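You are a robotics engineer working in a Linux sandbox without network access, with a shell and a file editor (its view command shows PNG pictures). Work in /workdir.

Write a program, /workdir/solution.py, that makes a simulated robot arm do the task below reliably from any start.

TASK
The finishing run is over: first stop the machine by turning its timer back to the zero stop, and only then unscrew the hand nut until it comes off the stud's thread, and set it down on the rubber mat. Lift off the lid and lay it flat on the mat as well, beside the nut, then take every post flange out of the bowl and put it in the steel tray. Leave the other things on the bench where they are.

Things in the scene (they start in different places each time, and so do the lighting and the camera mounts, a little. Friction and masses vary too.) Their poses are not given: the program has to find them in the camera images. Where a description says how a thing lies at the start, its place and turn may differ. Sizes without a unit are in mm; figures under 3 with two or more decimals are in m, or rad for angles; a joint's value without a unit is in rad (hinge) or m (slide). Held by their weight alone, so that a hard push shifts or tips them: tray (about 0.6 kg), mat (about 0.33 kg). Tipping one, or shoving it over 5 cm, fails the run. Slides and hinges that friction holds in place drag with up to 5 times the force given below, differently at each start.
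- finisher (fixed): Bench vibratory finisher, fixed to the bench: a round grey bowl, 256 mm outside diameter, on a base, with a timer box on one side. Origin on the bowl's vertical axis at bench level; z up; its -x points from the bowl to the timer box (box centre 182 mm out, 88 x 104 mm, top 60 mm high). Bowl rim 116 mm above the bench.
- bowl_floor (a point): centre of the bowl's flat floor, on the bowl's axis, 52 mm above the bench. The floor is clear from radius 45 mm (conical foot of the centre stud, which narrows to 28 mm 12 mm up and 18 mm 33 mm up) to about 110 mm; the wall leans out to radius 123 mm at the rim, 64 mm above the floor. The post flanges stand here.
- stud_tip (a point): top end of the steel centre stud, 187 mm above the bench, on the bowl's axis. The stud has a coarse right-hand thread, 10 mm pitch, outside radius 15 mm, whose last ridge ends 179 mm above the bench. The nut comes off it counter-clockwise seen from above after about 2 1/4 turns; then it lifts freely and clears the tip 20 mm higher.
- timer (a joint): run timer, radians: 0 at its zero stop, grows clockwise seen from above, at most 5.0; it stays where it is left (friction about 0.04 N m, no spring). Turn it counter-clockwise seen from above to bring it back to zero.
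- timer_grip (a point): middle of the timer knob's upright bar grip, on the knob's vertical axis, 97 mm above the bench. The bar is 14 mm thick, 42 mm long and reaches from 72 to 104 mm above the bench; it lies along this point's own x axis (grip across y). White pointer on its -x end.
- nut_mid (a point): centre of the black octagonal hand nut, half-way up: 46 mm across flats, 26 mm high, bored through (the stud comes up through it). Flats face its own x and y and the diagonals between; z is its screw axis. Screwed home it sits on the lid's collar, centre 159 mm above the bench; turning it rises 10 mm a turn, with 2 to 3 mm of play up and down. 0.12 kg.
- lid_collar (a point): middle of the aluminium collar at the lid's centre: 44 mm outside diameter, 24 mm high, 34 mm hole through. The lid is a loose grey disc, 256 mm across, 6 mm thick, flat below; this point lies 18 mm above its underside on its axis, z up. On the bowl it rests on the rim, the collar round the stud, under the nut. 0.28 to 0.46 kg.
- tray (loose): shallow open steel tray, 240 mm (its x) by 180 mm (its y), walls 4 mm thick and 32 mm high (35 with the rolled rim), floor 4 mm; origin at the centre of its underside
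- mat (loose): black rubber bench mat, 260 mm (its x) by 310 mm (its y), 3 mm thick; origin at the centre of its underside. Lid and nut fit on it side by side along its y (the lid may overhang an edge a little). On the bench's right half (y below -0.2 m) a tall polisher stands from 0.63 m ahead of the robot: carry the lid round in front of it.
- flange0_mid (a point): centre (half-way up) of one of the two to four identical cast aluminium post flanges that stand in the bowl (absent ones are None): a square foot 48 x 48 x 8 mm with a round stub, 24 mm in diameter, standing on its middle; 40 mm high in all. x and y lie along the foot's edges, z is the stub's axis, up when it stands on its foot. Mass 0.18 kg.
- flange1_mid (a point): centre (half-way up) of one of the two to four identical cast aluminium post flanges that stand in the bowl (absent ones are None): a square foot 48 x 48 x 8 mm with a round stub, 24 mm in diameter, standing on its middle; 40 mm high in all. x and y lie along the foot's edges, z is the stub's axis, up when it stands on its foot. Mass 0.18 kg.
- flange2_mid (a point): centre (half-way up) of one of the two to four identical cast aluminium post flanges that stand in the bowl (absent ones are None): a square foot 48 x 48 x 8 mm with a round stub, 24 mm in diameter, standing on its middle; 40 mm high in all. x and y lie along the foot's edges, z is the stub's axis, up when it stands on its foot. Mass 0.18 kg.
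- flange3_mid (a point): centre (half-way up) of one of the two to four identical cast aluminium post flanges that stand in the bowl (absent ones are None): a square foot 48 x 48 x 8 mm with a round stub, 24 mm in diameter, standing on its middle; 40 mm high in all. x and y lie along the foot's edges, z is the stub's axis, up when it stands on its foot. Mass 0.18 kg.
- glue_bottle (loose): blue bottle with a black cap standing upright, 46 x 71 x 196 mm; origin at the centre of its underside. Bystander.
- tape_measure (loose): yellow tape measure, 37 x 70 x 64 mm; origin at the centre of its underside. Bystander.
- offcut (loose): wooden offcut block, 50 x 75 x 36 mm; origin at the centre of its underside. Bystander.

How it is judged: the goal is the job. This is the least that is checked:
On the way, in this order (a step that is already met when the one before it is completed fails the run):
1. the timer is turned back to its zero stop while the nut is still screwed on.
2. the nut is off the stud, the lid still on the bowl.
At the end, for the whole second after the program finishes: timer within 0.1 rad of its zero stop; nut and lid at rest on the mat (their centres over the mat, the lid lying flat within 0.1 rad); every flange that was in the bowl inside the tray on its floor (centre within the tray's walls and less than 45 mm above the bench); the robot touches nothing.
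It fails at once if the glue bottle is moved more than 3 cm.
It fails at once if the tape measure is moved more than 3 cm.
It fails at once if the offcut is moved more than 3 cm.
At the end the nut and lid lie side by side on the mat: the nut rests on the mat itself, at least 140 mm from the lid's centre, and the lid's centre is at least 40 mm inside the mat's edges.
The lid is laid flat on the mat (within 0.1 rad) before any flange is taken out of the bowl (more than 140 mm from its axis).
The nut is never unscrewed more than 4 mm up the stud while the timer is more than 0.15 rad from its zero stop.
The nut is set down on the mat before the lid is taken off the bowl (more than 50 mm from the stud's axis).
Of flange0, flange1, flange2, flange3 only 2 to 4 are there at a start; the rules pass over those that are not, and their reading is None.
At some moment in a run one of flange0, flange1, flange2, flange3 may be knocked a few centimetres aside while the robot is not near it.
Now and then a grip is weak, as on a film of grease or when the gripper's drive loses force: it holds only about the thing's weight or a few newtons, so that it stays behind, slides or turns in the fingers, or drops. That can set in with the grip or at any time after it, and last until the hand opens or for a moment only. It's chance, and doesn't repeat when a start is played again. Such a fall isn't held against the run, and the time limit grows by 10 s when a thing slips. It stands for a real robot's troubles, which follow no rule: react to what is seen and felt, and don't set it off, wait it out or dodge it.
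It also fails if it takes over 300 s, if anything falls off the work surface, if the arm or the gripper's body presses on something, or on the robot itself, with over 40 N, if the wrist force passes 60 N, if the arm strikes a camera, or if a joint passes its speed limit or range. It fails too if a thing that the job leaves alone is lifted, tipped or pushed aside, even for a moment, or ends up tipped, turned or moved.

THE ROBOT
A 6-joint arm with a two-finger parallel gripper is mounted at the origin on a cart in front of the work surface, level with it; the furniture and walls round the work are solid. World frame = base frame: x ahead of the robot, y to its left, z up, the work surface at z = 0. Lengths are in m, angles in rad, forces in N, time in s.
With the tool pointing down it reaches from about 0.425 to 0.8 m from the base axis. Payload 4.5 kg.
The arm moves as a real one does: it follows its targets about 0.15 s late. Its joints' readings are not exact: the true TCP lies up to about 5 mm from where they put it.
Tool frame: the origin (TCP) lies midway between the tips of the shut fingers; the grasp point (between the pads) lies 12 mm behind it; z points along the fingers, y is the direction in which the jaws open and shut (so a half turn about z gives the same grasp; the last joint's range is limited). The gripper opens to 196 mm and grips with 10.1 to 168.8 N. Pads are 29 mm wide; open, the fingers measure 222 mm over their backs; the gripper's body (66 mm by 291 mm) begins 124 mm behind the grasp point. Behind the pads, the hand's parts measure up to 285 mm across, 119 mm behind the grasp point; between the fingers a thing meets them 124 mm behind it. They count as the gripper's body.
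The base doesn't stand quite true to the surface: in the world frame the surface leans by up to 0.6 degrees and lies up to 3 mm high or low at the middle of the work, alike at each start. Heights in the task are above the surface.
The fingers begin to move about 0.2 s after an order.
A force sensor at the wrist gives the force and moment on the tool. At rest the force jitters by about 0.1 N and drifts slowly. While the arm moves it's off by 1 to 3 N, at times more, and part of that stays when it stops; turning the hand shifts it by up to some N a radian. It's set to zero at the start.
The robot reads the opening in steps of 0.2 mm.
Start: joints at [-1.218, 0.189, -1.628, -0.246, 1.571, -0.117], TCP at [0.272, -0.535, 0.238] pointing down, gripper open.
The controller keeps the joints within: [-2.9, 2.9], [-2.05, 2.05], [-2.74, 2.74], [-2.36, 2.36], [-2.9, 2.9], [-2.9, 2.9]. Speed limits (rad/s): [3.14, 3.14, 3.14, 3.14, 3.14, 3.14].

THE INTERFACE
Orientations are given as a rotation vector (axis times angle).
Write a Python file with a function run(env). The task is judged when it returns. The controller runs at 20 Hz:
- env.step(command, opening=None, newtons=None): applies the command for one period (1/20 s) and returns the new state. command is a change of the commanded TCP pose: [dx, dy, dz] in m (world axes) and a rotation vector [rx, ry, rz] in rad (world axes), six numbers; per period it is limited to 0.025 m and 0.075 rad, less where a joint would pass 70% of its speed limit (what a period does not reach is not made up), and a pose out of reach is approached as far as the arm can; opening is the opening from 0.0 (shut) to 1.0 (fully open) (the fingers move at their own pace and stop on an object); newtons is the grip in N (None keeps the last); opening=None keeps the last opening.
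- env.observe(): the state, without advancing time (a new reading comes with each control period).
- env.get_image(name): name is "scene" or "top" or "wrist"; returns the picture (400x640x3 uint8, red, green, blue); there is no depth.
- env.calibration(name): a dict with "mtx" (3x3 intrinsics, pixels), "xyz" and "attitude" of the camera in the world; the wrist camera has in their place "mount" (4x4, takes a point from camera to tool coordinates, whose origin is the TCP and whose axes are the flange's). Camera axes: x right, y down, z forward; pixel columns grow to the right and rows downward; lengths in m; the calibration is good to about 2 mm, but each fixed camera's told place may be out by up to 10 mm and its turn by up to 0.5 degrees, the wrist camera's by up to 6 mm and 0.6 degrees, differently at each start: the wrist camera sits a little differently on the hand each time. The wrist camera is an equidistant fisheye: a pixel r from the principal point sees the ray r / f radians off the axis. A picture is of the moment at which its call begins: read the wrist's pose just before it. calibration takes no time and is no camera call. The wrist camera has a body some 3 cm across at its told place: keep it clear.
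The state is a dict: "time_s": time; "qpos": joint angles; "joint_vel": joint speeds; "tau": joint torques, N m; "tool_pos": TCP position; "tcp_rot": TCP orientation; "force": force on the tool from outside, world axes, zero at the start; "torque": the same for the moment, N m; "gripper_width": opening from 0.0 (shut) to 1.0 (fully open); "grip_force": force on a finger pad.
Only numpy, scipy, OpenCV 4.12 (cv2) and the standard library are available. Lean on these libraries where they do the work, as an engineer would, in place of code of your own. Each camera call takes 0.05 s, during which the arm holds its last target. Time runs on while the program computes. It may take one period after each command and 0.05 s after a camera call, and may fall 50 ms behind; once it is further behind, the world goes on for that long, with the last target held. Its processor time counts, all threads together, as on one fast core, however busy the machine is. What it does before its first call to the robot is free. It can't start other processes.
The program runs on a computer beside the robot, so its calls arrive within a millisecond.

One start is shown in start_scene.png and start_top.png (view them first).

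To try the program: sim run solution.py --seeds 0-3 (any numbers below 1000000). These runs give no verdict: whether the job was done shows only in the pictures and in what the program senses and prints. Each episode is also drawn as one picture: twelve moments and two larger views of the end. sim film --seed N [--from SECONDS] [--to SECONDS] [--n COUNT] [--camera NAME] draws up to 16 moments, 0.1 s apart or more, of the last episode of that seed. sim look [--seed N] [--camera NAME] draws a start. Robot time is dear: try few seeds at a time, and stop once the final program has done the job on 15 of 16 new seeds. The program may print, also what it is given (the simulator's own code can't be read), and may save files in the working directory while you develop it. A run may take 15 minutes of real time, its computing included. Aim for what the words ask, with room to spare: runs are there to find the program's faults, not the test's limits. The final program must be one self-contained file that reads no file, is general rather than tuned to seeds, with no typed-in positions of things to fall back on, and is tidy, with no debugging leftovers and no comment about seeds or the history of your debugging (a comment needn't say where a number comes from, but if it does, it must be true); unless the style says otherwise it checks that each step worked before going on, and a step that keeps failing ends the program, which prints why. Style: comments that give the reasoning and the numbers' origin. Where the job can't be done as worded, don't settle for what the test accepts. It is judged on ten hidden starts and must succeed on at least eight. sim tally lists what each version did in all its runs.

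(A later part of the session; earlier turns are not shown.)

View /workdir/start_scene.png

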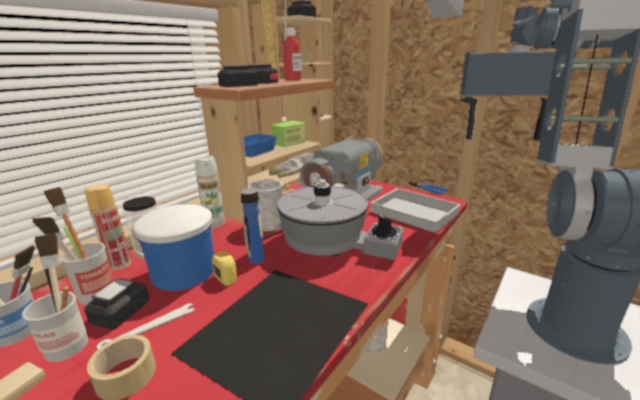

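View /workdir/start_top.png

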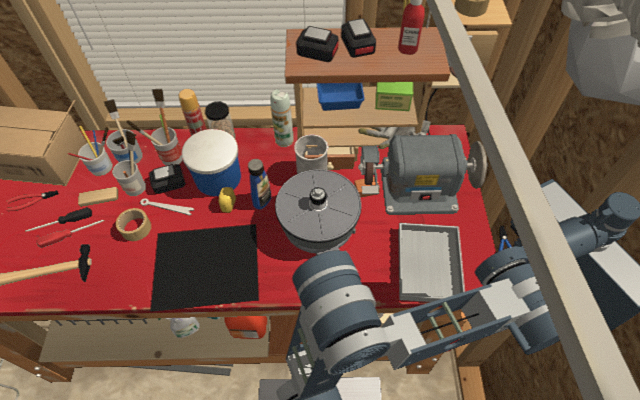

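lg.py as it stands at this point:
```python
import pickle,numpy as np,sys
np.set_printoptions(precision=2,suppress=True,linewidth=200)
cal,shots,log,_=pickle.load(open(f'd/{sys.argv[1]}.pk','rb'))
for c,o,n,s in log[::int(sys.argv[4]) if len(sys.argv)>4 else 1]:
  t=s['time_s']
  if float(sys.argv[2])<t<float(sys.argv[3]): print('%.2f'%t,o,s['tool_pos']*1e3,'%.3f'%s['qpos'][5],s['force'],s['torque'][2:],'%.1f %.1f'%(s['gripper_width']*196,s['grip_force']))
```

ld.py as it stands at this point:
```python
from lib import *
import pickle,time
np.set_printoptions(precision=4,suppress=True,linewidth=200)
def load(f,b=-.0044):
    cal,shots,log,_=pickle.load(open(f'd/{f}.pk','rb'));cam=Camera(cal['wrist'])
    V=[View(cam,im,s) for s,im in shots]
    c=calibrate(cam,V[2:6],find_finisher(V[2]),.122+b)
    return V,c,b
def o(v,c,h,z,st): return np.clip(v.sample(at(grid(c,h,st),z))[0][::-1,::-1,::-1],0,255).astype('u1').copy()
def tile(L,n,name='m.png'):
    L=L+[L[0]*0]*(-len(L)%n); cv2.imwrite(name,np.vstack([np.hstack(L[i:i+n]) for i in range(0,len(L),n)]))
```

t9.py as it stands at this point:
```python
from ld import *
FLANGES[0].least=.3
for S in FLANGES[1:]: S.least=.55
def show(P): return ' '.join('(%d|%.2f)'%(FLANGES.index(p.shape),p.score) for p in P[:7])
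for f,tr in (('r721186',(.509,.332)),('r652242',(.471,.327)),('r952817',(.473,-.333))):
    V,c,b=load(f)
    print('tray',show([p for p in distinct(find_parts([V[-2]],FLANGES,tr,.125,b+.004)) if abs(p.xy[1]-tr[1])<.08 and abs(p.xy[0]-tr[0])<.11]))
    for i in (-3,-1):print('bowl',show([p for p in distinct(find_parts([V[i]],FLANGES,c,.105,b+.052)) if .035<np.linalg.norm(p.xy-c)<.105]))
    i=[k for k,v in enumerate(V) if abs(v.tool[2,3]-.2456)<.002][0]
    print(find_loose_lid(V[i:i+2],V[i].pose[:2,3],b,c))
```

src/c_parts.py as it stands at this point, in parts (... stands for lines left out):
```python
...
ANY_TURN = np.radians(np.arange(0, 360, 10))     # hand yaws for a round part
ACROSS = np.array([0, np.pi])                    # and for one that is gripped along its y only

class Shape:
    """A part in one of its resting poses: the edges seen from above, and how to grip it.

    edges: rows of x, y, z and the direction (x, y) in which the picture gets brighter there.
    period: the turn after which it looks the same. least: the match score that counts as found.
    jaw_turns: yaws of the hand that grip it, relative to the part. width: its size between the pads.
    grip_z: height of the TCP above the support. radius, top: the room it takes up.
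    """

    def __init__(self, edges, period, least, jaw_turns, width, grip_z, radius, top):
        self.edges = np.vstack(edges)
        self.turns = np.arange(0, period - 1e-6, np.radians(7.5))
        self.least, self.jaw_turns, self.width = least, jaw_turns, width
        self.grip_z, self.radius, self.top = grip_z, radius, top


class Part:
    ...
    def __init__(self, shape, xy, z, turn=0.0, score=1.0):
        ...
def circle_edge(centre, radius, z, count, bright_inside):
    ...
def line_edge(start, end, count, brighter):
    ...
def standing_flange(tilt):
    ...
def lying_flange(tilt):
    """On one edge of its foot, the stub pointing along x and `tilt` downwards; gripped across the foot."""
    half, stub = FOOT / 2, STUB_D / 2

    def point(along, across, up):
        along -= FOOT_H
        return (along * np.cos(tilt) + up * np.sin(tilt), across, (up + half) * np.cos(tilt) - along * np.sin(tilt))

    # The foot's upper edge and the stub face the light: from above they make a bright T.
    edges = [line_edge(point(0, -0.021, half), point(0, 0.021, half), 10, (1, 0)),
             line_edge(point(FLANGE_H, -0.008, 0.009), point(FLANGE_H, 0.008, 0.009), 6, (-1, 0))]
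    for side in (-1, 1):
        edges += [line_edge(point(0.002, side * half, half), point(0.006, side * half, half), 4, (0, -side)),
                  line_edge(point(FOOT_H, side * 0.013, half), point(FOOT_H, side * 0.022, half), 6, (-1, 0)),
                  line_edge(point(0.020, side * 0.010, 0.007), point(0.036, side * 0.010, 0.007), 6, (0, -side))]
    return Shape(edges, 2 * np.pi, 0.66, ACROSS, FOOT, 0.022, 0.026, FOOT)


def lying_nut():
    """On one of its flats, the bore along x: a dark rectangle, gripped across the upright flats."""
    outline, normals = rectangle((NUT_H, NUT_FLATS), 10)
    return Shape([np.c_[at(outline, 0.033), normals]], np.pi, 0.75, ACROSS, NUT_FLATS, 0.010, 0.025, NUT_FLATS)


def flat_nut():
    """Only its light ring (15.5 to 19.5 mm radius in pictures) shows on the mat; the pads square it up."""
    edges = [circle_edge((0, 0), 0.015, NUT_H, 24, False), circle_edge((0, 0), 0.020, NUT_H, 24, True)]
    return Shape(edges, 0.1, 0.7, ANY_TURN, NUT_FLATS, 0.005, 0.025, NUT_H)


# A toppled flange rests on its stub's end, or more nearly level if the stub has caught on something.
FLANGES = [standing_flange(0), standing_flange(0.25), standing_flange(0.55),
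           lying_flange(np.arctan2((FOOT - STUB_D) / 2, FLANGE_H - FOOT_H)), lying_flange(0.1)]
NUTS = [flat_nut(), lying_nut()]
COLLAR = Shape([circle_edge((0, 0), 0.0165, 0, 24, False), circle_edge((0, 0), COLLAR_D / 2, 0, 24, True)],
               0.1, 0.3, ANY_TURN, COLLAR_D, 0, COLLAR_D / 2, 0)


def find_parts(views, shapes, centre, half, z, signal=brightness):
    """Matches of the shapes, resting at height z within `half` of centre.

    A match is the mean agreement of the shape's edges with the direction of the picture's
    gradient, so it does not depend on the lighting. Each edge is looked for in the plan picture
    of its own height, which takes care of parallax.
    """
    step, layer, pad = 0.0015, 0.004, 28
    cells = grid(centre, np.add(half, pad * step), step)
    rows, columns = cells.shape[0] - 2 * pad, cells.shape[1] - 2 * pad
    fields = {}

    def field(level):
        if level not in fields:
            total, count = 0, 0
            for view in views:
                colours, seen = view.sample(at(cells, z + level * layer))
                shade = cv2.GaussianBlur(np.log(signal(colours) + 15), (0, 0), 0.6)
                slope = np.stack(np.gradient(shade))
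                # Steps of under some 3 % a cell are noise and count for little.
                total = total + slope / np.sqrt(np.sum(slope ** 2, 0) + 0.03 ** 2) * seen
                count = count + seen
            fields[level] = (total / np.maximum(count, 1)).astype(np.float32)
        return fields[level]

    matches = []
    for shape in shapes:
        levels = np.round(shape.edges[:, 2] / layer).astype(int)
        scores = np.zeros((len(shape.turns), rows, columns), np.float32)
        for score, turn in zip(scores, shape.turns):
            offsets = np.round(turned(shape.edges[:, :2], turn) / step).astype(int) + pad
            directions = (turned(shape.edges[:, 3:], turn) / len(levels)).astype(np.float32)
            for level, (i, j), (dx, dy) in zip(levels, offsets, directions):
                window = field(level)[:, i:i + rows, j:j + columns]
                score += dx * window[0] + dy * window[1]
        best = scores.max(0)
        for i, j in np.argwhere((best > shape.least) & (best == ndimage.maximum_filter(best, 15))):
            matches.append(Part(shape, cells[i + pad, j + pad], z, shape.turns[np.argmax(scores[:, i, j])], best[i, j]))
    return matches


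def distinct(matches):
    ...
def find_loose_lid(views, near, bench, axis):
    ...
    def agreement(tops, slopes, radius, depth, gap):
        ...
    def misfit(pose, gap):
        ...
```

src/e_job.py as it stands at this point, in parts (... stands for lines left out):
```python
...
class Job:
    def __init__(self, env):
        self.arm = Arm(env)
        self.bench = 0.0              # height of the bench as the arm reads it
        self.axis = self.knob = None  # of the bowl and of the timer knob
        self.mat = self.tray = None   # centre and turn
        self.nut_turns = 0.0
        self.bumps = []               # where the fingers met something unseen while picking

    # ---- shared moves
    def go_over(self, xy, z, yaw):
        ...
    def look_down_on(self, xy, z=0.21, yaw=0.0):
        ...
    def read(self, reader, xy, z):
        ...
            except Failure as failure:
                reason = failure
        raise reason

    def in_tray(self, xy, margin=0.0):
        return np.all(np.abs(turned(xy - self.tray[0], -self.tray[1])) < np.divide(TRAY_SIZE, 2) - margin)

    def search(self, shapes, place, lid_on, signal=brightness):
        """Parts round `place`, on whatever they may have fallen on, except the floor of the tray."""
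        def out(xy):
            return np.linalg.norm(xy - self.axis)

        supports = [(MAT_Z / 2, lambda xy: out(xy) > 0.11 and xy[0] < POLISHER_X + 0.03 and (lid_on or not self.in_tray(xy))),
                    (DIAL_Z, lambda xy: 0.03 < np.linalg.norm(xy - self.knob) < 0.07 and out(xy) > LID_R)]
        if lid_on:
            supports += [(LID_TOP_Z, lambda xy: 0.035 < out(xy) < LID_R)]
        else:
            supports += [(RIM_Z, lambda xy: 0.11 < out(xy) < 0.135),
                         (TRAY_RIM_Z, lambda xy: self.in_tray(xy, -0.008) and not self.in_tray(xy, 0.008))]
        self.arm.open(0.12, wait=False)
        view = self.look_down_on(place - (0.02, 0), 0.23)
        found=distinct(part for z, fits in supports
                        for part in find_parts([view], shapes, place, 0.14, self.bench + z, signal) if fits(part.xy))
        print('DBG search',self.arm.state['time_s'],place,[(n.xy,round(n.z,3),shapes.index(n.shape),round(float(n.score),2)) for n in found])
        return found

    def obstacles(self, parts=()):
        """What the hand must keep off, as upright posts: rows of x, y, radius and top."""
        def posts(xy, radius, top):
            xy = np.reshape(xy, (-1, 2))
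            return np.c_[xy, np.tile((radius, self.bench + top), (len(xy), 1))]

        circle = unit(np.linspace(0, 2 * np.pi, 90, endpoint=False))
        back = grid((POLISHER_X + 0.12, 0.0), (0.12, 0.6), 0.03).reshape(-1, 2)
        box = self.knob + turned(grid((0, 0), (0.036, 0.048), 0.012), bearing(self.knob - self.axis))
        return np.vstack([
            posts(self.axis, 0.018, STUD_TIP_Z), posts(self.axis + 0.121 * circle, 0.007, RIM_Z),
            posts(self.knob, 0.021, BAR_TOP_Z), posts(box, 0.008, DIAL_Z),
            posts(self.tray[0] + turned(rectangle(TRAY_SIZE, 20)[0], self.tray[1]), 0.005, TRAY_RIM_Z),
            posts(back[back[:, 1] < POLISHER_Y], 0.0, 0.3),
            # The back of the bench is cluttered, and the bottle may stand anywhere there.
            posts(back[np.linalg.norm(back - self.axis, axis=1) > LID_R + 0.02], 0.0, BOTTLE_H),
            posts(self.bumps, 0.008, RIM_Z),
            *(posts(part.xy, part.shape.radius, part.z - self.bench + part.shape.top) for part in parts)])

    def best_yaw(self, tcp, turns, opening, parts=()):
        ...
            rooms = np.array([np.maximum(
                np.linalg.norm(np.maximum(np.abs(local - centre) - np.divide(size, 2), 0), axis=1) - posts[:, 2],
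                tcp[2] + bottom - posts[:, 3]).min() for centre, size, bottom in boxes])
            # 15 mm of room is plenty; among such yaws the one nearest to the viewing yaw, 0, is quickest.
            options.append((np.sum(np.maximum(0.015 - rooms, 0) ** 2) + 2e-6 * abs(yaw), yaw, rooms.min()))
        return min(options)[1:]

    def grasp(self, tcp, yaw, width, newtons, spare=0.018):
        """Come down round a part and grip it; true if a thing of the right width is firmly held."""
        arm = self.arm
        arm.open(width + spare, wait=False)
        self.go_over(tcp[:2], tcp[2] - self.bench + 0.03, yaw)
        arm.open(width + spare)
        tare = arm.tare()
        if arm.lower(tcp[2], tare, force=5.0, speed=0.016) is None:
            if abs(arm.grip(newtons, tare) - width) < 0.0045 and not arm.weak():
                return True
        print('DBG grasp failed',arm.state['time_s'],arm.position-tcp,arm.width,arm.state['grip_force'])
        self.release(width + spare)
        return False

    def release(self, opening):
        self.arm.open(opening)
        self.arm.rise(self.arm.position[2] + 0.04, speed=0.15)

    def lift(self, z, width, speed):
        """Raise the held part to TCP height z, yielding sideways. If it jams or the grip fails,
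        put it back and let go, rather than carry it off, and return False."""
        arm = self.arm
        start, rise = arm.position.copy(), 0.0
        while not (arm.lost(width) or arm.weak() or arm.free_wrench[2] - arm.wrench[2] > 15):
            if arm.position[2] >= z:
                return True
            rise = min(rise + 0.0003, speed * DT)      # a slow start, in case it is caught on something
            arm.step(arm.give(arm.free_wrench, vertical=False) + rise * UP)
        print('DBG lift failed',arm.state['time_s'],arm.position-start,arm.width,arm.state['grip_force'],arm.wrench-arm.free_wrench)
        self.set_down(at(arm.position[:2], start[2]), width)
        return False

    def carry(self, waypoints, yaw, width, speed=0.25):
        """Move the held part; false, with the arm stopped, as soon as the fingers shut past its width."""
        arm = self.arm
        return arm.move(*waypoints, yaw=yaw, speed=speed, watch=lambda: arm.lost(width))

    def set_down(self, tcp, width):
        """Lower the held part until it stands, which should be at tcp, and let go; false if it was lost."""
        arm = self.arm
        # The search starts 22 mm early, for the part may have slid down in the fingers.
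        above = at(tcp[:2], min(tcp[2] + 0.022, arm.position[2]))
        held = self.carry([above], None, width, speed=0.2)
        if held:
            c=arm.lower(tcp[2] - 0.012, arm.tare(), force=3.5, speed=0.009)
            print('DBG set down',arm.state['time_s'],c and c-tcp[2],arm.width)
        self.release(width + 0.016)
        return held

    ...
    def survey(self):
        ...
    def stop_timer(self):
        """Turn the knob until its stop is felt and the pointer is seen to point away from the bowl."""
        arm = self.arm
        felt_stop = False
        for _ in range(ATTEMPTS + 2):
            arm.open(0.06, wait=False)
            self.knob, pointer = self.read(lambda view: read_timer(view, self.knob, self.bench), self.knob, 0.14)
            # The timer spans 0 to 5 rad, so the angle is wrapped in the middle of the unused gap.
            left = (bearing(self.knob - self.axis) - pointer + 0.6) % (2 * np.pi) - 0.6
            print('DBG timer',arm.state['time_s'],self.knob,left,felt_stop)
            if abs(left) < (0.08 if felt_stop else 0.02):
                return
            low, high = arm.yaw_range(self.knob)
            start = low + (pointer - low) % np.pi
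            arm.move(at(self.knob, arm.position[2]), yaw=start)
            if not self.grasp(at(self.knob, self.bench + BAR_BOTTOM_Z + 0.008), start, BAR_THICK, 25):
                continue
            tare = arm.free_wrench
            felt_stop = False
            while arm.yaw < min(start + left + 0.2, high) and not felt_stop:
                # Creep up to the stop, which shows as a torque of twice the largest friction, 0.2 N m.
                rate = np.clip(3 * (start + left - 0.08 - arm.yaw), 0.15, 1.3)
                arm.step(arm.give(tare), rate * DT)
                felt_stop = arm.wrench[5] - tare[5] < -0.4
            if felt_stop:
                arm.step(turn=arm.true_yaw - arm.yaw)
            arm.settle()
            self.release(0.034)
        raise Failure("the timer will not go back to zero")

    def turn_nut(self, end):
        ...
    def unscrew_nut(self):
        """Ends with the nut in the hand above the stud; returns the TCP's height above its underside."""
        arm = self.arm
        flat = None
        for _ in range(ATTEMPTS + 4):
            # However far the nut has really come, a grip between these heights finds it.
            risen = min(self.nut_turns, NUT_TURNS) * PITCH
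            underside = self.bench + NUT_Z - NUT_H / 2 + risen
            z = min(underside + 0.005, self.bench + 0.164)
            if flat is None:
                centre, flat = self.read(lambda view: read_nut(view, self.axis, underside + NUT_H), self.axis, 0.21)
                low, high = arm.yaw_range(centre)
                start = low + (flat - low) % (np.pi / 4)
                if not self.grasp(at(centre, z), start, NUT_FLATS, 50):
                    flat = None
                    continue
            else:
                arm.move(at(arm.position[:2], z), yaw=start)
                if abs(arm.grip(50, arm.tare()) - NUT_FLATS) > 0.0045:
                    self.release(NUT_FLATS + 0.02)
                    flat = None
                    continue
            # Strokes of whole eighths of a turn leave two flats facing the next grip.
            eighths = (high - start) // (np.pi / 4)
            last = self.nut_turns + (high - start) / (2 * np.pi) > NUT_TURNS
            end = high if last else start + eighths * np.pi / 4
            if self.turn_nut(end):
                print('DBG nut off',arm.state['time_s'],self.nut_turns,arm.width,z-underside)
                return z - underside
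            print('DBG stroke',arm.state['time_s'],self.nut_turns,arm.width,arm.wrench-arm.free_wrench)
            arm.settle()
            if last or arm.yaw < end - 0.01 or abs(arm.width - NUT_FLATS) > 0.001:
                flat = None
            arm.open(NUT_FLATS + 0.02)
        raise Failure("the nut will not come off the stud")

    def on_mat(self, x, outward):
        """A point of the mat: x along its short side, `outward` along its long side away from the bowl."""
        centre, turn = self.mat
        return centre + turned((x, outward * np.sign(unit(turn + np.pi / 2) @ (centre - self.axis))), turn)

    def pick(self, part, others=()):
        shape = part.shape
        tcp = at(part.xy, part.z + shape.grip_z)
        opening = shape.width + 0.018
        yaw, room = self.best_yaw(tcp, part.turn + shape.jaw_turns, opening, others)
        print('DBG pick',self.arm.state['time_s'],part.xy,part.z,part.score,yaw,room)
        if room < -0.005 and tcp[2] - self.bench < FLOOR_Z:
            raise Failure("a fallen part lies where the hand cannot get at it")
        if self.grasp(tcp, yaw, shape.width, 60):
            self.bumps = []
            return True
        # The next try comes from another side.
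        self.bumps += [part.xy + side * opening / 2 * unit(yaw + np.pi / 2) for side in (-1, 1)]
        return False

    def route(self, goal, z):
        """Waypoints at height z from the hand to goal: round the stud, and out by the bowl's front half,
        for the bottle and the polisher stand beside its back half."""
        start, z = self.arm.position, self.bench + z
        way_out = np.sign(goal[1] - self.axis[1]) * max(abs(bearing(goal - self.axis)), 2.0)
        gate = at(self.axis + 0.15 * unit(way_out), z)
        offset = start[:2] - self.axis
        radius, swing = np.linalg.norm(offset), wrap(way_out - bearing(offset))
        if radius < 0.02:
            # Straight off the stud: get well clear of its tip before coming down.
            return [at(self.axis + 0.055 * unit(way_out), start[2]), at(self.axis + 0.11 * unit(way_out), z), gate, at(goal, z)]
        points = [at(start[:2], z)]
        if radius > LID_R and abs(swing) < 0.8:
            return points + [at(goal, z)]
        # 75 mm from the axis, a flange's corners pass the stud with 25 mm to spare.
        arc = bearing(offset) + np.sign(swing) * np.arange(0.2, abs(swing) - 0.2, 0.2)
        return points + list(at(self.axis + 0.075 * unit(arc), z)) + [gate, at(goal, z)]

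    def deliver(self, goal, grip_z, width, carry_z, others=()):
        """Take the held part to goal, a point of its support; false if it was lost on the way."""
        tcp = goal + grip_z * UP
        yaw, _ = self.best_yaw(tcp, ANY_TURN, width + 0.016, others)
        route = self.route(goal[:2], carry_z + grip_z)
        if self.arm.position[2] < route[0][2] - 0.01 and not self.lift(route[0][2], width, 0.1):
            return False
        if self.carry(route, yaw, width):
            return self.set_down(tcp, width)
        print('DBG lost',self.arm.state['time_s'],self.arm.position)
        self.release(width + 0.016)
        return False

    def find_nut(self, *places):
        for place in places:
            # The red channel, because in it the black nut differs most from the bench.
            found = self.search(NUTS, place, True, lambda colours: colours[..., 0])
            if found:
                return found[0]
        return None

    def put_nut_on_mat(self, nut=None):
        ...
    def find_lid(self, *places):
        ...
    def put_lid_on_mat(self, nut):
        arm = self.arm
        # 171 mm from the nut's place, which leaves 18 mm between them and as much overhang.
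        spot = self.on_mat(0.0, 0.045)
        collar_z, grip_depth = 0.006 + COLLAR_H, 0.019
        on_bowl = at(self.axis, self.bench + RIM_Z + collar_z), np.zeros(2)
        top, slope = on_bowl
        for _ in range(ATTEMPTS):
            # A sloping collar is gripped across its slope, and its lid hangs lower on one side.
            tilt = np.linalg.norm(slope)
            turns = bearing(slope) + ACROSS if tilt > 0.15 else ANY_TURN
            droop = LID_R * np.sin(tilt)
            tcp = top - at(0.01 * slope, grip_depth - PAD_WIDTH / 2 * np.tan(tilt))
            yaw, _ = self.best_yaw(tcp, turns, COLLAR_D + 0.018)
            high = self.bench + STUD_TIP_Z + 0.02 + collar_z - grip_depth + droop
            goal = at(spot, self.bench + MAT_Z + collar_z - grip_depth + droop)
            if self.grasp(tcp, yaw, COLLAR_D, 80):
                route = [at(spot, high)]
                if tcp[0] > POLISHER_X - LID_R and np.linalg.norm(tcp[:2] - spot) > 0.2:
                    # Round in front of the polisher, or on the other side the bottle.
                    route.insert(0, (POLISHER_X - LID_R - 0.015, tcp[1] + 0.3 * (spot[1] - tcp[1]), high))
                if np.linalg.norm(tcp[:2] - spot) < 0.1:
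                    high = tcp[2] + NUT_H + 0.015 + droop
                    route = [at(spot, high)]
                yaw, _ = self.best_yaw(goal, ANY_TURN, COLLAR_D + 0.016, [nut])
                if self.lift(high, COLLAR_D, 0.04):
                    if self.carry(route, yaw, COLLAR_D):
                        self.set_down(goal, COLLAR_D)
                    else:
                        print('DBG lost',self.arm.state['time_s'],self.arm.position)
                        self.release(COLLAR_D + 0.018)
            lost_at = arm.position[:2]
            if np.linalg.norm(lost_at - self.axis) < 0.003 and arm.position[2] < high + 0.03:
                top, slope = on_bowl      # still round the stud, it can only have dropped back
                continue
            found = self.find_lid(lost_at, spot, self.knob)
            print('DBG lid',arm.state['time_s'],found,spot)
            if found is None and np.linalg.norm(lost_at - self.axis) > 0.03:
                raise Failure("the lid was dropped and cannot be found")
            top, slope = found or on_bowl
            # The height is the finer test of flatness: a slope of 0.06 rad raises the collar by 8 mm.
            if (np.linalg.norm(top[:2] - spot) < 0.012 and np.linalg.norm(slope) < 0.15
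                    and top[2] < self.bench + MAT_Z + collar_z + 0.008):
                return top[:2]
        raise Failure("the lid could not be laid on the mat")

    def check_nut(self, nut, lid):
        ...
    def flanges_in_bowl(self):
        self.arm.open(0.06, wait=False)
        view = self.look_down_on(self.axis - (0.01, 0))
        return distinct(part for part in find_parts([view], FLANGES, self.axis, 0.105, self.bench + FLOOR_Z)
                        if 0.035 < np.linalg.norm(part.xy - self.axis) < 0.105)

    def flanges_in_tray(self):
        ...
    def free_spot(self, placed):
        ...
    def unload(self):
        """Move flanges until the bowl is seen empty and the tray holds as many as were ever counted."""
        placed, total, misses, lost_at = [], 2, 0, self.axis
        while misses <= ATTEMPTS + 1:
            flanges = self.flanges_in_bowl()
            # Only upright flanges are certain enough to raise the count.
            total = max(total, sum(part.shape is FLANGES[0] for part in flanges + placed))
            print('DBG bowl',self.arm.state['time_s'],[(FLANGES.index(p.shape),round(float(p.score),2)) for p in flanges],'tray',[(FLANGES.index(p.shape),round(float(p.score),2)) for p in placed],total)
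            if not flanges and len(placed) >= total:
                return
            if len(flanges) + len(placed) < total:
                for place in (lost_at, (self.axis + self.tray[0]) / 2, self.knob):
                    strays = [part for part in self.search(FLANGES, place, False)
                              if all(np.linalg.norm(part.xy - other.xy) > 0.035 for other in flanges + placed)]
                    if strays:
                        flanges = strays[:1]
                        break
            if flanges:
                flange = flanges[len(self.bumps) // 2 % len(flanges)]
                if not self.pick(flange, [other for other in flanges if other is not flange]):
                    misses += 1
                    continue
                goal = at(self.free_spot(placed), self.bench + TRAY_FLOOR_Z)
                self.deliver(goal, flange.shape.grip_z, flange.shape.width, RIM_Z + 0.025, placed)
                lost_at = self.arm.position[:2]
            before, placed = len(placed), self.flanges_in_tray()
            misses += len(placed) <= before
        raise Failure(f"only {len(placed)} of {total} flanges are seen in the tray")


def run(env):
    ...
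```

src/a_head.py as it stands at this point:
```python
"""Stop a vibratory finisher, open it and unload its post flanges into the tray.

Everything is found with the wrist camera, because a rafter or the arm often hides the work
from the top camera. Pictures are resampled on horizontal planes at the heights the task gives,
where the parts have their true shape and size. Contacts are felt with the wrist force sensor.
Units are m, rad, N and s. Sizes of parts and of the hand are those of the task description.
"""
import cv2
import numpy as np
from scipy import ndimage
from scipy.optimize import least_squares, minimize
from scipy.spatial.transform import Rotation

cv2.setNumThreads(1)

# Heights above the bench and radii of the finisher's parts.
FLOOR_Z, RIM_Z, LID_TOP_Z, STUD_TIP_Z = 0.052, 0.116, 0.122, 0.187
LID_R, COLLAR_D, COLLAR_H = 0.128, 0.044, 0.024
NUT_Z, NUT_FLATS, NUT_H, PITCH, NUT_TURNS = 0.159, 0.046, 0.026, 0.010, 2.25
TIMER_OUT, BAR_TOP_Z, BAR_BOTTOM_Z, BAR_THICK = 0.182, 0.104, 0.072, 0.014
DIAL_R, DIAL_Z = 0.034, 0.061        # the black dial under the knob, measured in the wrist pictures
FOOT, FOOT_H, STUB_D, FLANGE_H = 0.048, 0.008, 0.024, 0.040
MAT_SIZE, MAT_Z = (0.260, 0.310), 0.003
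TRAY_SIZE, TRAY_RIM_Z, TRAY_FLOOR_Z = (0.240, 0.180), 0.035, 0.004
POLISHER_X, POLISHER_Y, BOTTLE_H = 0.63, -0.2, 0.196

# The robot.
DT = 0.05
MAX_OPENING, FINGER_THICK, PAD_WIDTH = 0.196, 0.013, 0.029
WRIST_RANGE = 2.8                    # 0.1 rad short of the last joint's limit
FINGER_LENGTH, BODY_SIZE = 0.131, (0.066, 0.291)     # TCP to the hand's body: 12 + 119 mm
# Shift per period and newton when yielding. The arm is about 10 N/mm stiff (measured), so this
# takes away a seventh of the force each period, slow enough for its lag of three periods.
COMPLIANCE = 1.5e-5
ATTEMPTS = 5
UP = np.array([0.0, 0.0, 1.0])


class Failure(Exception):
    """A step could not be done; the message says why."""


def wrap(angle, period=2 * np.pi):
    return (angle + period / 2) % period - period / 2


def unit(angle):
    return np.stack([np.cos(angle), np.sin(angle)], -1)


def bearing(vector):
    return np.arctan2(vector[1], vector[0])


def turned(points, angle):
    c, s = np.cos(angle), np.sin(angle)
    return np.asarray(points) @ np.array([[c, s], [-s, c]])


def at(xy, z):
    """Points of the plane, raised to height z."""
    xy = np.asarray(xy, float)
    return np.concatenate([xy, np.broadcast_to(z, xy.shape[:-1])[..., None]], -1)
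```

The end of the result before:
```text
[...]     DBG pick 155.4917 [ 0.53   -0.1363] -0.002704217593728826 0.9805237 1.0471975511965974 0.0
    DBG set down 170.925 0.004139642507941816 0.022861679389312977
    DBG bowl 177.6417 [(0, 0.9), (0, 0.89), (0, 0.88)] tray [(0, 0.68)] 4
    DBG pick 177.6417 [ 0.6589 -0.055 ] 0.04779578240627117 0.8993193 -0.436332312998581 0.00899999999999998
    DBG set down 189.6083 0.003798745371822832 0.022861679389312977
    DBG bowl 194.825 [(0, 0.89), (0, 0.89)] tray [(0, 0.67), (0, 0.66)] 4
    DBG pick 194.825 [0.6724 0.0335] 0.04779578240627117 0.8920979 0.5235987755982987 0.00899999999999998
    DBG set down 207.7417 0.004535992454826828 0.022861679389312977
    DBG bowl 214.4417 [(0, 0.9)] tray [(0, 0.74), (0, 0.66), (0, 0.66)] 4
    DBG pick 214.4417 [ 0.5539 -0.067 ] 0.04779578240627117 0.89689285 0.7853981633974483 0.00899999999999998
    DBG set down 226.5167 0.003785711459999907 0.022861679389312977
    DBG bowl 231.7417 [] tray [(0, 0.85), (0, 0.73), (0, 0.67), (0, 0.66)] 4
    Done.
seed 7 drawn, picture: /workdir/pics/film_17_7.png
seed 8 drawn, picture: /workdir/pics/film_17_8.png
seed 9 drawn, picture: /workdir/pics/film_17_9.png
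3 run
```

```bash
cd /workdir; cat > sel.py <<'E'
import cv2,numpy as np,pickle,sys
im=[]
for a in sys.argv[1:]:
    f,t=a.split('@');cal,shots,log,_=pickle.load(open(f'd/{f}.pk','rb'))
    for t in t.split(','):
        i=np.argmin([abs(s['time_s']-float(t)) for s,x in shots]);s,x=shots[i]
        x=cv2.resize(x[:260,110:540,::-1],None,fx=1.6,fy=1.6,interpolation=cv2.INTER_CUBIC); cv2.putText(x,'%s %d t=%.1f'%(f,i,s['time_s']),(5,15),0,.5,(0,255,0),2); im.append(x)
if len(im)%2: im.append(im[0]*0)
cv2.imwrite('m.png',np.vstack([np.hstack(im[i:i+2]) for i in range(0,len(im),2)]))
E
python3 sel.py r472948@53.6 r248324@51.9,53.2,61.6 r235271@136.6,155.4; python3 lg.py r472948 33 49.5 6;python3 lg.py r235271 66.6 68.5 2
```

View /workdir/m.png

```text
33.14 None [617.67  26.89 155.49] 2.026 [-0.44 -1.31  0.45] [-0.01] 65.9 0.0
33.44 None [617.67  26.89 155.49] 2.444 [ 0.1  -0.88 -0.76] [0.01] 65.9 0.0
33.74 None [617.68  26.9  155.5 ] 2.721 [-0.4  -0.86 -0.39] [-0.01] 65.9 0.0
34.04 None [617.67  26.83 155.48] 2.749 [-0.4  -0.97 -0.04] [-0.01] 65.9 0.0
34.34 0.0 [617.63  26.81 155.47] 2.750 [-0.47 -0.96 -0.06] [-0.01] 65.9 0.0
34.64 None [617.64  26.77 155.48] 2.750 [-0.25 -1.14  0.15] [-0.01] 45.5 50.0
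34.94 None [617.62  26.76 155.46] 2.736 [-0.56 -0.96  0.65] [-0.04] 45.5 50.0
35.24 None [617.64  26.78 155.9 ] 2.392 [ 0.33 -1.04  2.46] [-0.03] 45.5 50.0
35.54 None [617.64  26.78 156.57] 1.974 [-0.37  0.02  2.12] [-0.02] 45.5 50.0
35.84 None [617.64  26.78 157.25] 1.554 [-1.05  0.73  3.11] [-0.01] 45.5 50.0
36.14 None [617.6   26.78 157.88] 1.134 [-0.25  0.01  3.14] [-0.01] 45.5 50.0
36.44 None [617.63  26.79 158.59] 0.714 [-0.79  1.25  3.21] [-0.01] 45.5 50.0
36.74 None [617.58  26.84 159.25] 0.294 [-1.23  1.09  3.11] [0.] 45.5 50.0
37.04 None [617.57  26.83 159.94] -0.126 [-0.93  0.81  3.33] [-0.] 45.5 50.0
37.34 None [617.55  26.83 160.61] -0.546 [-1.18  1.29  3.53] [-0.] 45.5 50.0
37.64 None [617.54  26.81 161.3 ] -0.966 [-2.59  0.65  2.85] [-0.01] 45.5 50.0
37.94 None [617.53  26.81 161.94] -1.386 [-2.61 -0.55  3.59] [-0.01] 45.5 50.0
38.24 None [617.5   26.82 162.57] -1.806 [-1.8  -0.05  2.97] [-0.] 45.5 50.0
38.54 None [617.49  26.82 163.24] -2.226 [-1.4   0.19  2.31] [-0.01] 45.5 50.0
38.84 None [617.49  26.8  163.91] -2.638 [-0.78 -0.81  2.46] [0.03] 45.5 50.0
39.14 None [617.49  26.78 164.08] -2.743 [-0.87 -0.81  1.87] [-0.01] 45.5 50.0
39.44 None [617.48  26.79 164.13] -2.747 [-1.07 -1.11  1.22] [0.] 45.5 50.0
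39.74 None [617.41  26.79 164.07] -2.747 [-0.82 -0.98 -0.11] [0.01] 65.2 0.0
40.04 None [617.41  26.79 164.06] -2.656 [-0.79 -1.38  0.58] [0.02] 65.9 0.0
40.34 None [617.41  26.8  164.07] -2.287 [-0.83 -2.19  0.4 ] [0.01] 65.9 0.0
40.64 None [617.72  26.78 164.29] -1.871 [-2.26 -0.75 -0.1 ] [0.02] 65.9 0.0
40.94 None [617.84  26.77 164.29] -1.453 [-0.76 -0.44 -0.73] [0.01] 65.9 0.0
41.24 None [617.9   26.77 164.21] -1.036 [-0.89 -0.49  0.89] [0.02] 65.9 0.0
41.54 None [617.94  26.76 164.12] -0.618 [-1.73  0.27 -0.23] [0.] 65.9 0.0
41.84 None [617.95  26.75 163.8 ] -0.201 [-0.23  0.48 -0.66] [0.] 65.9 0.0
42.14 None [617.95  26.76 163.44] 0.217 [ 0.29 -0.09  0.12] [0.02] 65.9 0.0
42.44 None [617.94  26.76 163.08] 0.635 [-0.44  0.41  0.07] [-0.01] 65.9 0.0
42.74 None [617.95  26.75 162.73] 1.052 [-0.04  0.39  0.4 ] [0.01] 65.9 0.0
43.04 None [617.95  26.76 162.37] 1.470 [-0.16  0.05  0.07] [0.] 65.9 0.0
43.34 None [617.95  26.75 162.03] 1.887 [-0.23 -1.09 -0.37] [-0.01] 65.9 0.0
43.64 None [617.96  26.76 161.69] 2.305 [ 0.4  -1.34 -1.74] [0.01] 65.9 0.0
43.94 None [617.95  26.76 161.36] 2.667 [-0.22 -1.16 -0.48] [-0.01] 65.9 0.0
44.24 None [617.78  26.78 160.55] 2.747 [-0.35 -1.   -0.4 ] [0.] 65.9 0.0
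44.54 None [617.56  26.79 159.71] 2.750 [-0.16 -0.92 -0.04] [0.01] 65.9 0.0
44.84 None [617.53  26.79 159.57] 2.750 [-0.28 -0.98 -0.1 ] [-0.01] 61.2 0.0
45.14 None [617.54  26.79 159.57] 2.750 [-0.45 -1.18 -0.1 ] [0.01] 45.7 50.0
45.44 None [617.63  26.91 159.68] 2.527 [-0.94 -1.31  6.08] [-0.05] 45.7 50.0
45.74 None [618.1   26.93 160.29] 2.114 [-0.61 -0.    6.36] [-0.05] 45.7 50.0
46.04 None [618.    27.05 160.98] 1.694 [0.11 0.51 5.78] [-0.03] 45.7 50.0
46.34 None [617.88  27.09 161.7 ] 1.274 [ 0.33 -0.03  4.23] [-0.02] 45.7 50.0
46.64 None [617.82  27.09 162.41] 0.854 [0.95 1.29 3.36] [-0.02] 45.7 50.0
46.94 None [617.75  27.13 163.08] 0.434 [-0.62  1.2   3.95] [-0.02] 45.7 50.0
47.24 None [617.06  27.18 164.43] 0.014 [ 0.48 -0.39 -1.14] [0.01] 45.7 50.0
47.54 None [617.    27.18 167.37] -0.406 [ 0.61  0.08 -2.59] [0.01] 45.7 50.0
47.84 None [617.04  27.07 169.81] -0.826 [-0.9  -0.   -1.31] [0.03] 45.7 50.0
48.14 None [617.01  27.07 172.6 ] -1.246 [-0.56 -0.33 -1.  ] [0.] 45.7 50.0
48.44 None [616.92  27.09 175.58] -1.666 [-1.92 -0.23 -1.34] [0.] 45.7 50.0
48.74 None [616.9   27.09 181.06] -2.086 [-0.75 -0.43 -2.58] [0.02] 45.7 50.0
49.04 None [616.99  27.08 190.61] -2.506 [-1.22 -0.98 -1.43] [0.01] 45.7 50.0
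49.34 None [617.04  27.08 200.06] -2.782 [-0.29 -1.43 -1.62] [0.01] 45.7 50.0
66.61 None [596.46  64.7  122.96] 1.387 [-0.35 -0.29 -0.06] [0.01] 59.2 0.0
66.71 None [596.46  64.69 122.97] 1.387 [-0.19 -0.36 -0.21] [-0.01] 47.6 60.0
66.81 None [596.46  64.69 122.95] 1.387 [-0.18 -0.29 -0.19] [-0.] 47.6 60.0
66.91 None [596.46  64.69 122.96] 1.387 [-0.27 -0.31 -0.17] [0.01] 47.6 60.0
67.01 None [596.47  64.71 122.96] 1.387 [-0.19 -0.45 -0.18] [0.01] 47.6 60.0
67.11 None [596.37  64.69 122.94] 1.387 [ 0.69 -0.37  0.58] [0.] 47.6 60.0
67.21 None [595.54  64.71 123.55] 1.387 [-0.48 -0.3  -2.36] [0.01] 47.6 60.0
67.31 None [595.77  64.69 126.75] 1.387 [ 0.06 -0.13 -2.03] [-0.] 47.6 60.0
67.41 None [596.11  64.7  131.33] 1.387 [ 0.2  -0.3  -1.93] [-0.] 47.6 60.0
67.51 None [596.3   64.69 136.9 ] 1.387 [-0.58  0.15 -1.78] [-0.] 45.7 25.3
67.61 None [596.65  64.7  142.91] 1.387 [-0.14 -0.3   0.07] [0.] 45.9 7.8
67.71 None [596.88  64.69 145.51] 1.387 [-0.41 -0.16  0.33] [-0.] 19.2 0.0
67.81 None [596.58  64.7  145.54] 1.387 [-0.43 -0.1  -0.44] [-0.] 2.3 0.0
67.91 None [596.5   64.7  145.48] 1.387 [-0.41 -0.09 -0.5 ] [0.01] 0.4 0.0
68.01 None [596.49  64.69 145.48] 1.387 [-0.47 -0.22 -0.48] [0.] 14.1 0.0
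68.11 None [596.49  64.7  145.48] 1.387 [-0.32 -0.16 -0.37] [0.] 35.2 0.0
68.21 None [596.49  64.7  145.49] 1.387 [-0.28 -0.14 -0.45] [0.01] 56.0 0.0
68.31 None [596.49  64.7  145.48] 1.387 [-0.39 -0.15 -0.52] [0.01] 61.3 0.0
68.41 None [596.32  64.71 145.46] 1.387 [-0.19 -0.3  -0.88] [0.02] 61.9 0.0
```

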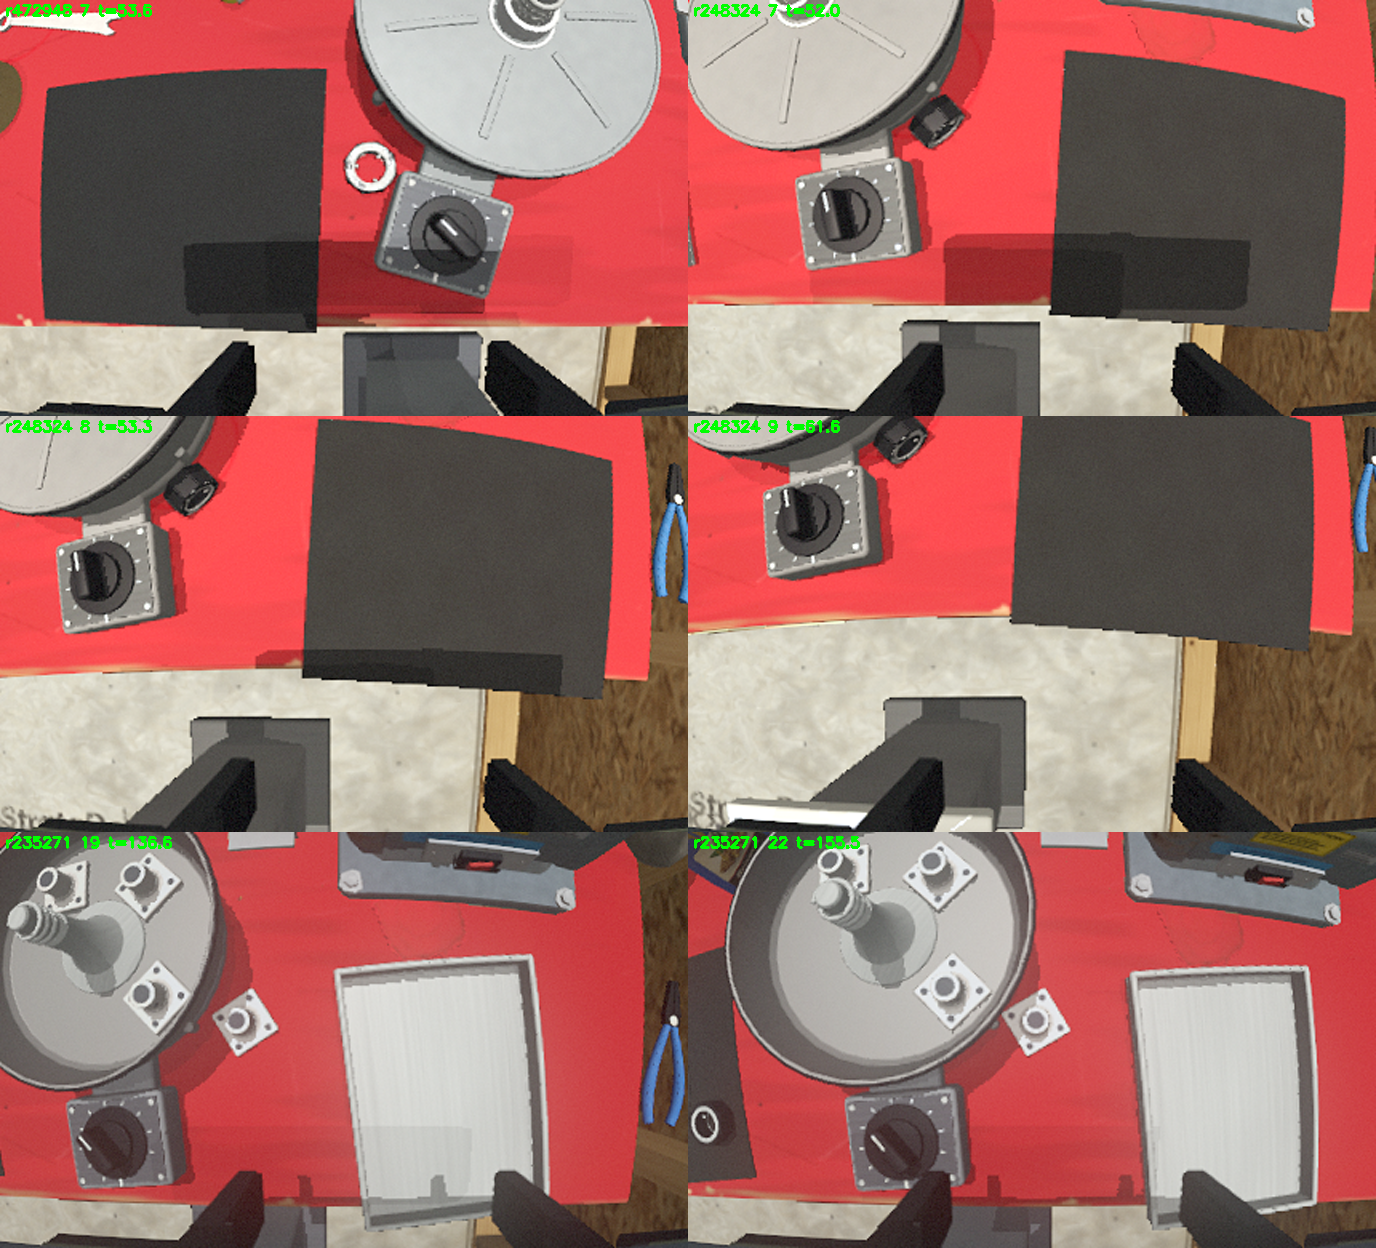

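```bash
cd /workdir; python3 - <<'E'
s=open('src/c_parts.py').read()
s=s.replace('''def flat_nut():
    """Only its light ring (15.5 to 19.5 mm radius in pictures) shows on the mat; the pads square it up."""
    edges = [circle_edge((0, 0), 0.015, NUT_H, 24, False), circle_edge((0, 0), 0.020, NUT_H, 24, True)]''','''def flat_nut(radius):
    """Only its light ring, from the bore to `radius`, shows on the mat; the pads square it up."""
    edges = [circle_edge((0, 0), 0.015, NUT_H, 24, False), circle_edge((0, 0), radius, NUT_H, 24, True)]''')
s=s.replace("NUTS = [flat_nut(), lying_nut()]","# In pictures the nut's ring reaches out to 20 mm, but at times to the flats.\nNUTS = [flat_nut(0.020), flat_nut(NUT_FLATS / 2), lying_nut()]")
s=s.replace("def find_parts(views, shapes, centre, half, z, signal=brightness):","def find_parts(views, shapes, centre, half, z, signal=brightness, slack=0.0):").replace("(best > shape.least) &","(best > shape.least - slack) &")
s=s.replace('within `half` of centre.\n','within `half` of centre; slack admits poorer ones.\n')
open('src/c_parts.py','w').write(s)

s=open('src/e_job.py').read()
a=s.index('    def search(');b=s.index('    def obstacles')
s=s[:a]+'''    def search(self, shapes, place, lid_on, signal=brightness, known=()):
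        """A part near `place`, other than the known ones, on whatever it may have fallen on; or None."""
        def out(xy):
            return np.linalg.norm(xy - self.axis)

        def matches(centre, half, slack):
            view = self.look_down_on(centre - (0.02 if slack else 0, 0), 0.23)
            found = distinct(part for z, bears in supports
                             for part in find_parts([view], shapes, centre, half, self.bench + z, signal, slack)
                             if bears(part.xy))
            print('DBG search',self.arm.state['time_s'],centre,[(n.xy,round(float(n.z),3),shapes.index(n.shape),round(float(n.score),2)) for n in found[:4]])
            return [part for part in found if all(np.linalg.norm(part.xy - xy) > 0.02 for xy in ignored)]

        ignored = [part.xy for part in known] + self.phantoms
        supports = [(MAT_Z / 2, lambda xy: out(xy) > 0.12 and xy[0] < POLISHER_X + 0.03 and (lid_on or not self.in_tray(xy))),
                    (DIAL_Z, lambda xy: 0.035 < np.linalg.norm(xy - self.knob) < 0.07 and out(xy) > LID_R)]
        if lid_on:
            supports += [(LID_TOP_Z, lambda xy: 0.035 < out(xy) < LID_R)]
        else:
            supports += [(RIM_Z, lambda xy: 0.11 < out(xy) < 0.135),
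                         (TRAY_RIM_Z, lambda xy: self.in_tray(xy, -0.008) and not self.in_tray(xy, 0.008))]
        self.arm.open(0.12, wait=False)
        for part in matches(place, 0.15, 0.1)[:2]:
            # Slanting views and the hand's shadow spoil matches and make false ones, so any but a
            # near-perfect match is looked at again from straight above.
            for confirmed in [part] if part.score > 0.9 else matches(part.xy, 0.02, 0.0):
                return confirmed
        return None

'''+s[b:]
s=s.replace("        self.bumps = []               # where the fingers met something unseen while picking\n","        self.bumps = []               # where the fingers met something unseen while picking\n        self.phantoms = []            # where they shut on nothing though a fallen part seemed to be there\n")
s=s.replace("grid((0, 0), (0.036, 0.048), 0.012)","grid((0, 0), (0.04, 0.048), 0.008)").replace("posts(box, 0.008, DIAL_Z)","posts(box, 0.004, DIAL_Z)")
s=s.replace('''    def grasp(self, tcp, yaw, width, newtons, spare=0.018):
        """Come down round a part and grip it; true if a thing of the right width is firmly held."""''','''    def grasp(self, tcp, yaw, width, newtons, spare=SPARE, feel=0.03):
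        """Come down round a part, feeling the way for the last `feel`, and grip it.

        True if a thing of the right width is firmly held.
        """''').replace("tcp[2] - self.bench + 0.03, yaw","tcp[2] - self.bench + feel, yaw")
s=s.replace("        self.release(width + spare)\n        return False","        self.shut_on_nothing = arm.width < 0.004\n        self.release(width + spare)\n        return False")
s=s.replace("        self.bumps = []               #","        self.shut_on_nothing = False  # how the last failed grasp ended\n        self.bumps = []               #")
s=s.replace("COLLAR_D + 0.018","COLLAR_D + SPARE").replace("width + 0.016","width + SPARE").replace("COLLAR_D + 0.016","COLLAR_D + SPARE").replace("NUT_FLATS + 0.02)","NUT_FLATS + SPARE)").replace("self.release(0.034)","self.release(BAR_THICK + SPARE)")
a=s.index('    def pick(');b=s.index('    def route')
s=s[:a]+'''    def pick(self, part, others=()):
        shape = part.shape
        tcp, spare = at(part.xy, part.z + shape.grip_z), SPARE
        turns = part.turn + shape.jaw_turns
        yaw, room = self.best_yaw(tcp, turns, shape.width + spare, others)
        if room < 0.003:
            # A tight spot: open less, and take the part with the edges of the pads if that gives more room.
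            spare = 0.010
            for turn in turns:
                for shift in (0.0, -0.005, 0.005, -0.01, 0.01):
                    place = at(part.xy + shift * unit(turn), tcp[2])
                    other_yaw, other_room = self.best_yaw(place, [turn, turn + np.pi], shape.width + spare, others)
                    if min(other_room, 0.005) - abs(shift) / 5 > room:
                        tcp, yaw, room = place, other_yaw, min(other_room, 0.005) - abs(shift) / 5
        print('DBG pick',self.arm.state['time_s'],part.xy,part.z,part.score,yaw,room,tcp[:2]-part.xy)
        # Where the fingers may brush something, they feel their way down from above the bowl.
        feel = 0.03 if room > 0.003 else max(0.03, self.bench + LID_TOP_Z + 0.008 - tcp[2])
        if self.grasp(tcp, yaw, shape.width, 60, spare, feel):
            self.bumps = []
            return True
        if self.shut_on_nothing and shape.lying:
            self.phantoms.append(part.xy)
        elif self.arm.bumped:
            self.bumps += [tcp[:2] + side * (shape.width + spare + FINGER_THICK) / 2 * unit(yaw + np.pi / 2) for side in (-1, 1)]
        return False

'''+s[b:]
s=s.replace('''        way_out = np.sign(goal[1] - self.axis[1]) * max(abs(bearing(goal - self.axis)), 2.0)
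        gate = at(self.axis + 0.15 * unit(way_out), z)''','''        way_out = np.sign(goal[1] - self.axis[1]) * np.radians(108)
        gate = at(self.axis + 0.18 * unit(way_out), z)''').replace('''round the stud, and out by the bowl's front half,
        for the bottle and the polisher stand beside its back half."""''','''round the stud, and out at the bowl's side.

        The bottle and the polisher stand beside its back half, and the timer box in front.
        """''')
s=s.replace("if radius > LID_R and abs(swing) < 0.8:","if radius > 0.11 and abs(swing) < 1.0:")
s=s.replace('''        route = self.route(goal[:2], carry_z + grip_z)
        if self.arm.position[2] < route[0][2] - 0.01 and not self.lift(route[0][2], width, 0.1):
            return False
        if self.carry(route, yaw, width):''','''        # A part that has fallen beside the bowl is drawn out from under the leaning wall as it rises.
        offset = self.arm.position[:2] - self.axis
        radius = np.linalg.norm(offset)
        aside = offset / radius * max(LID_R + 0.045 - radius, 0) * (self.arm.position[2] < self.bench + FLOOR_Z)
        if not self.lift(self.bench + carry_z + grip_z, width, 0.05 if aside.any() else 0.1, aside):
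            return False
        if self.carry(self.route(goal[:2], carry_z + grip_z), yaw, width):''')
s=s.replace('''    def lift(self, z, width, speed):
        """Raise the held part to TCP height z, yielding sideways. If it jams or the grip fails,
        put it back and let go, rather than carry it off, and return False."""
        arm = self.arm
        start, rise = arm.position.copy(), 0.0
        while not (arm.lost(width) or arm.weak() or arm.free_wrench[2] - arm.wrench[2] > 15):
            if arm.position[2] >= z:
                return True
            rise = min(rise + 0.0003, speed * DT)      # a slow start, in case it is caught on something
            arm.step(arm.give(arm.free_wrench, vertical=False) + rise * UP)
        print('DBG lift failed',arm.state['time_s'],arm.position-start,arm.width,arm.state['grip_force'],arm.wrench-arm.free_wrench)
        self.set_down(at(arm.position[:2], start[2]), width)
        return False
''','''    def lift(self, z, width, speed, aside=(0.0, 0.0)):
        """Raise the held part to TCP height z, yielding sideways, and shift it `aside` over the first 60 mm.

        If it jams or the grip fails, put it back and let go, rather than carry it off, and return False.
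        """
        arm = self.arm
        start, rise = arm.position.copy(), 0.0
        while arm.position[2] < z:
            # The heaviest part, the lid, weighs 4.5 N.
            if arm.lost(width) or arm.weak() or np.linalg.norm((arm.wrench - arm.free_wrench)[:3]) > 18:
                print('DBG lift failed',arm.state['time_s'],arm.position-start,arm.width,arm.state['grip_force'],arm.wrench-arm.free_wrench)
                self.set_down(at(arm.position[:2], start[2]), width)
                return False
            rise = min(rise + 0.0003, speed * DT)      # a slow start, in case it is caught on something
            slant = np.divide(aside, 0.06) * (arm.position[2] < start[2] + 0.06)
            arm.step(arm.give(arm.free_wrench, vertical=False) + rise * at(slant, 1.0))
        return True
''')
s=s.replace('''            found = self.search(NUTS, place, True, lambda colours: colours[..., 0])
            if found:
                return found[0]''','''            nut = self.search(NUTS, place, True, lambda colours: colours[..., 0])
            if nut:
                return nut''')
s=s.replace('''                    strays = [part for part in self.search(FLANGES, place, False)
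                              if all(np.linalg.norm(part.xy - other.xy) > 0.035 for other in flanges + placed)]
                    if strays:
                        flanges = strays[:1]
                        break''','''                    stray = self.search(FLANGES, place, False, known=flanges + placed)
                    if stray:
                        flanges = [stray]
                        break''')
s=s.replace('''                        if 0.035 < np.linalg.norm(part.xy - self.axis) < 0.105)''','''                        if 0.035 < np.linalg.norm(part.xy - self.axis) < 0.105
                        and not (part.shape.lying and any(np.linalg.norm(part.xy - xy) < 0.01 for xy in self.phantoms)))''')
s=s.replace("elif self.arm.bumped:","elif self.miss == 'bumped':")
s=s.replace("self.shut_on_nothing and shape.lying","self.miss == 'empty' and shape.lying")
s=s.replace("        self.shut_on_nothing = arm.width < 0.004\n","").replace("        self.shut_on_nothing = False  # how the last failed grasp ended\n","        self.miss = None              # how the last failed grasp ended: bumped, empty or poor\n")
s=s.replace('''        if arm.lower(tcp[2], tare, force=5.0, speed=0.016) is None:
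            if abs(arm.grip(newtons, tare) - width) < 0.0045 and not arm.weak():
                return True
''','''        if arm.lower(tcp[2], tare, force=5.0, speed=0.016) is not None:
            self.miss = "bumped"
        elif abs(arm.grip(newtons, tare) - width) > 0.0045 or arm.weak():
            self.miss = "empty" if arm.width < 0.004 else "poor"
        else:
            return True
''').replace("'bumped'",'"bumped"').replace("'empty'",'"empty"')
open('src/e_job.py','w').write(s)
s=open('src/a_head.py').read()
s=s.replace("ATTEMPTS = 5\n","SPARE = 0.018                        # the fingers open this much wider than a part\nATTEMPTS = 5\n")
open('src/a_head.py','w').write(s)
s=open('src/c_parts.py').read()
s=s.replace("radius, top):\n        self.edges","radius, top, lying=False):\n        self.edges").replace("self.grip_z, self.radius, self.top = grip_z, radius, top","self.grip_z, self.radius, self.top, self.lying = grip_z, radius, top, lying")
s=s.replace("0.022, 0.026, FOOT)","0.022, 0.026, FOOT, lying=True)").replace("0.025, NUT_FLATS)","0.025, NUT_FLATS, lying=True)")
s=s.replace("the room it takes up.\n","the room it takes up.\n    lying: it is on its side, where its plain outline is more easily mistaken.\n")
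open('src/c_parts.py','w').write(s)
E
cat src/[abc]_*.py > lib.py; cat > t9.py <<'E'
from ld import *
def show(P): return ' '.join('(%d %.3f %.3f|%.2f)'%(NUTS.index(p.shape),*p.xy,p.score) for p in P[:4])
for f,I in (('r472948',[7]),('r248324',[7,8,9]),('top1',[7,8])):
    V,c,b=load(f)
    for i in I: print(f,i,show(distinct(find_parts([V[i]],NUTS,V[i].pose[:2,3]+(.02,0),.15,b+.0015,lambda c:c[...,0],.3))))
E
python3 t9.py
```

```text
r472948 7 (0 0.501 0.139|0.80) (2 0.338 0.142|0.79) (2 0.417 0.058|0.67) (2 0.422 0.211|0.66)
r248324 7 (2 0.523 -0.076|0.71) (2 0.407 -0.203|0.59) (2 0.565 -0.203|0.57) (2 0.565 -0.089|0.57)
r248324 8 (2 0.357 -0.203|0.76) (2 0.529 -0.083|0.70) (2 0.294 -0.182|0.58) (2 0.355 -0.242|0.57)
r248324 9 (2 0.424 -0.059|0.67) (2 0.264 -0.119|0.62) (2 0.460 -0.056|0.60) (2 0.255 -0.179|0.54)
top1 7 (2 0.532 -0.120|0.96) (2 0.748 -0.165|0.76) (2 0.659 -0.266|0.46) (2 0.692 -0.233|0.45)
top1 8 (2 0.533 -0.119|0.90) (2 0.738 -0.153|0.60) (2 0.686 -0.353|0.59) (2 0.600 -0.074|0.59)
```

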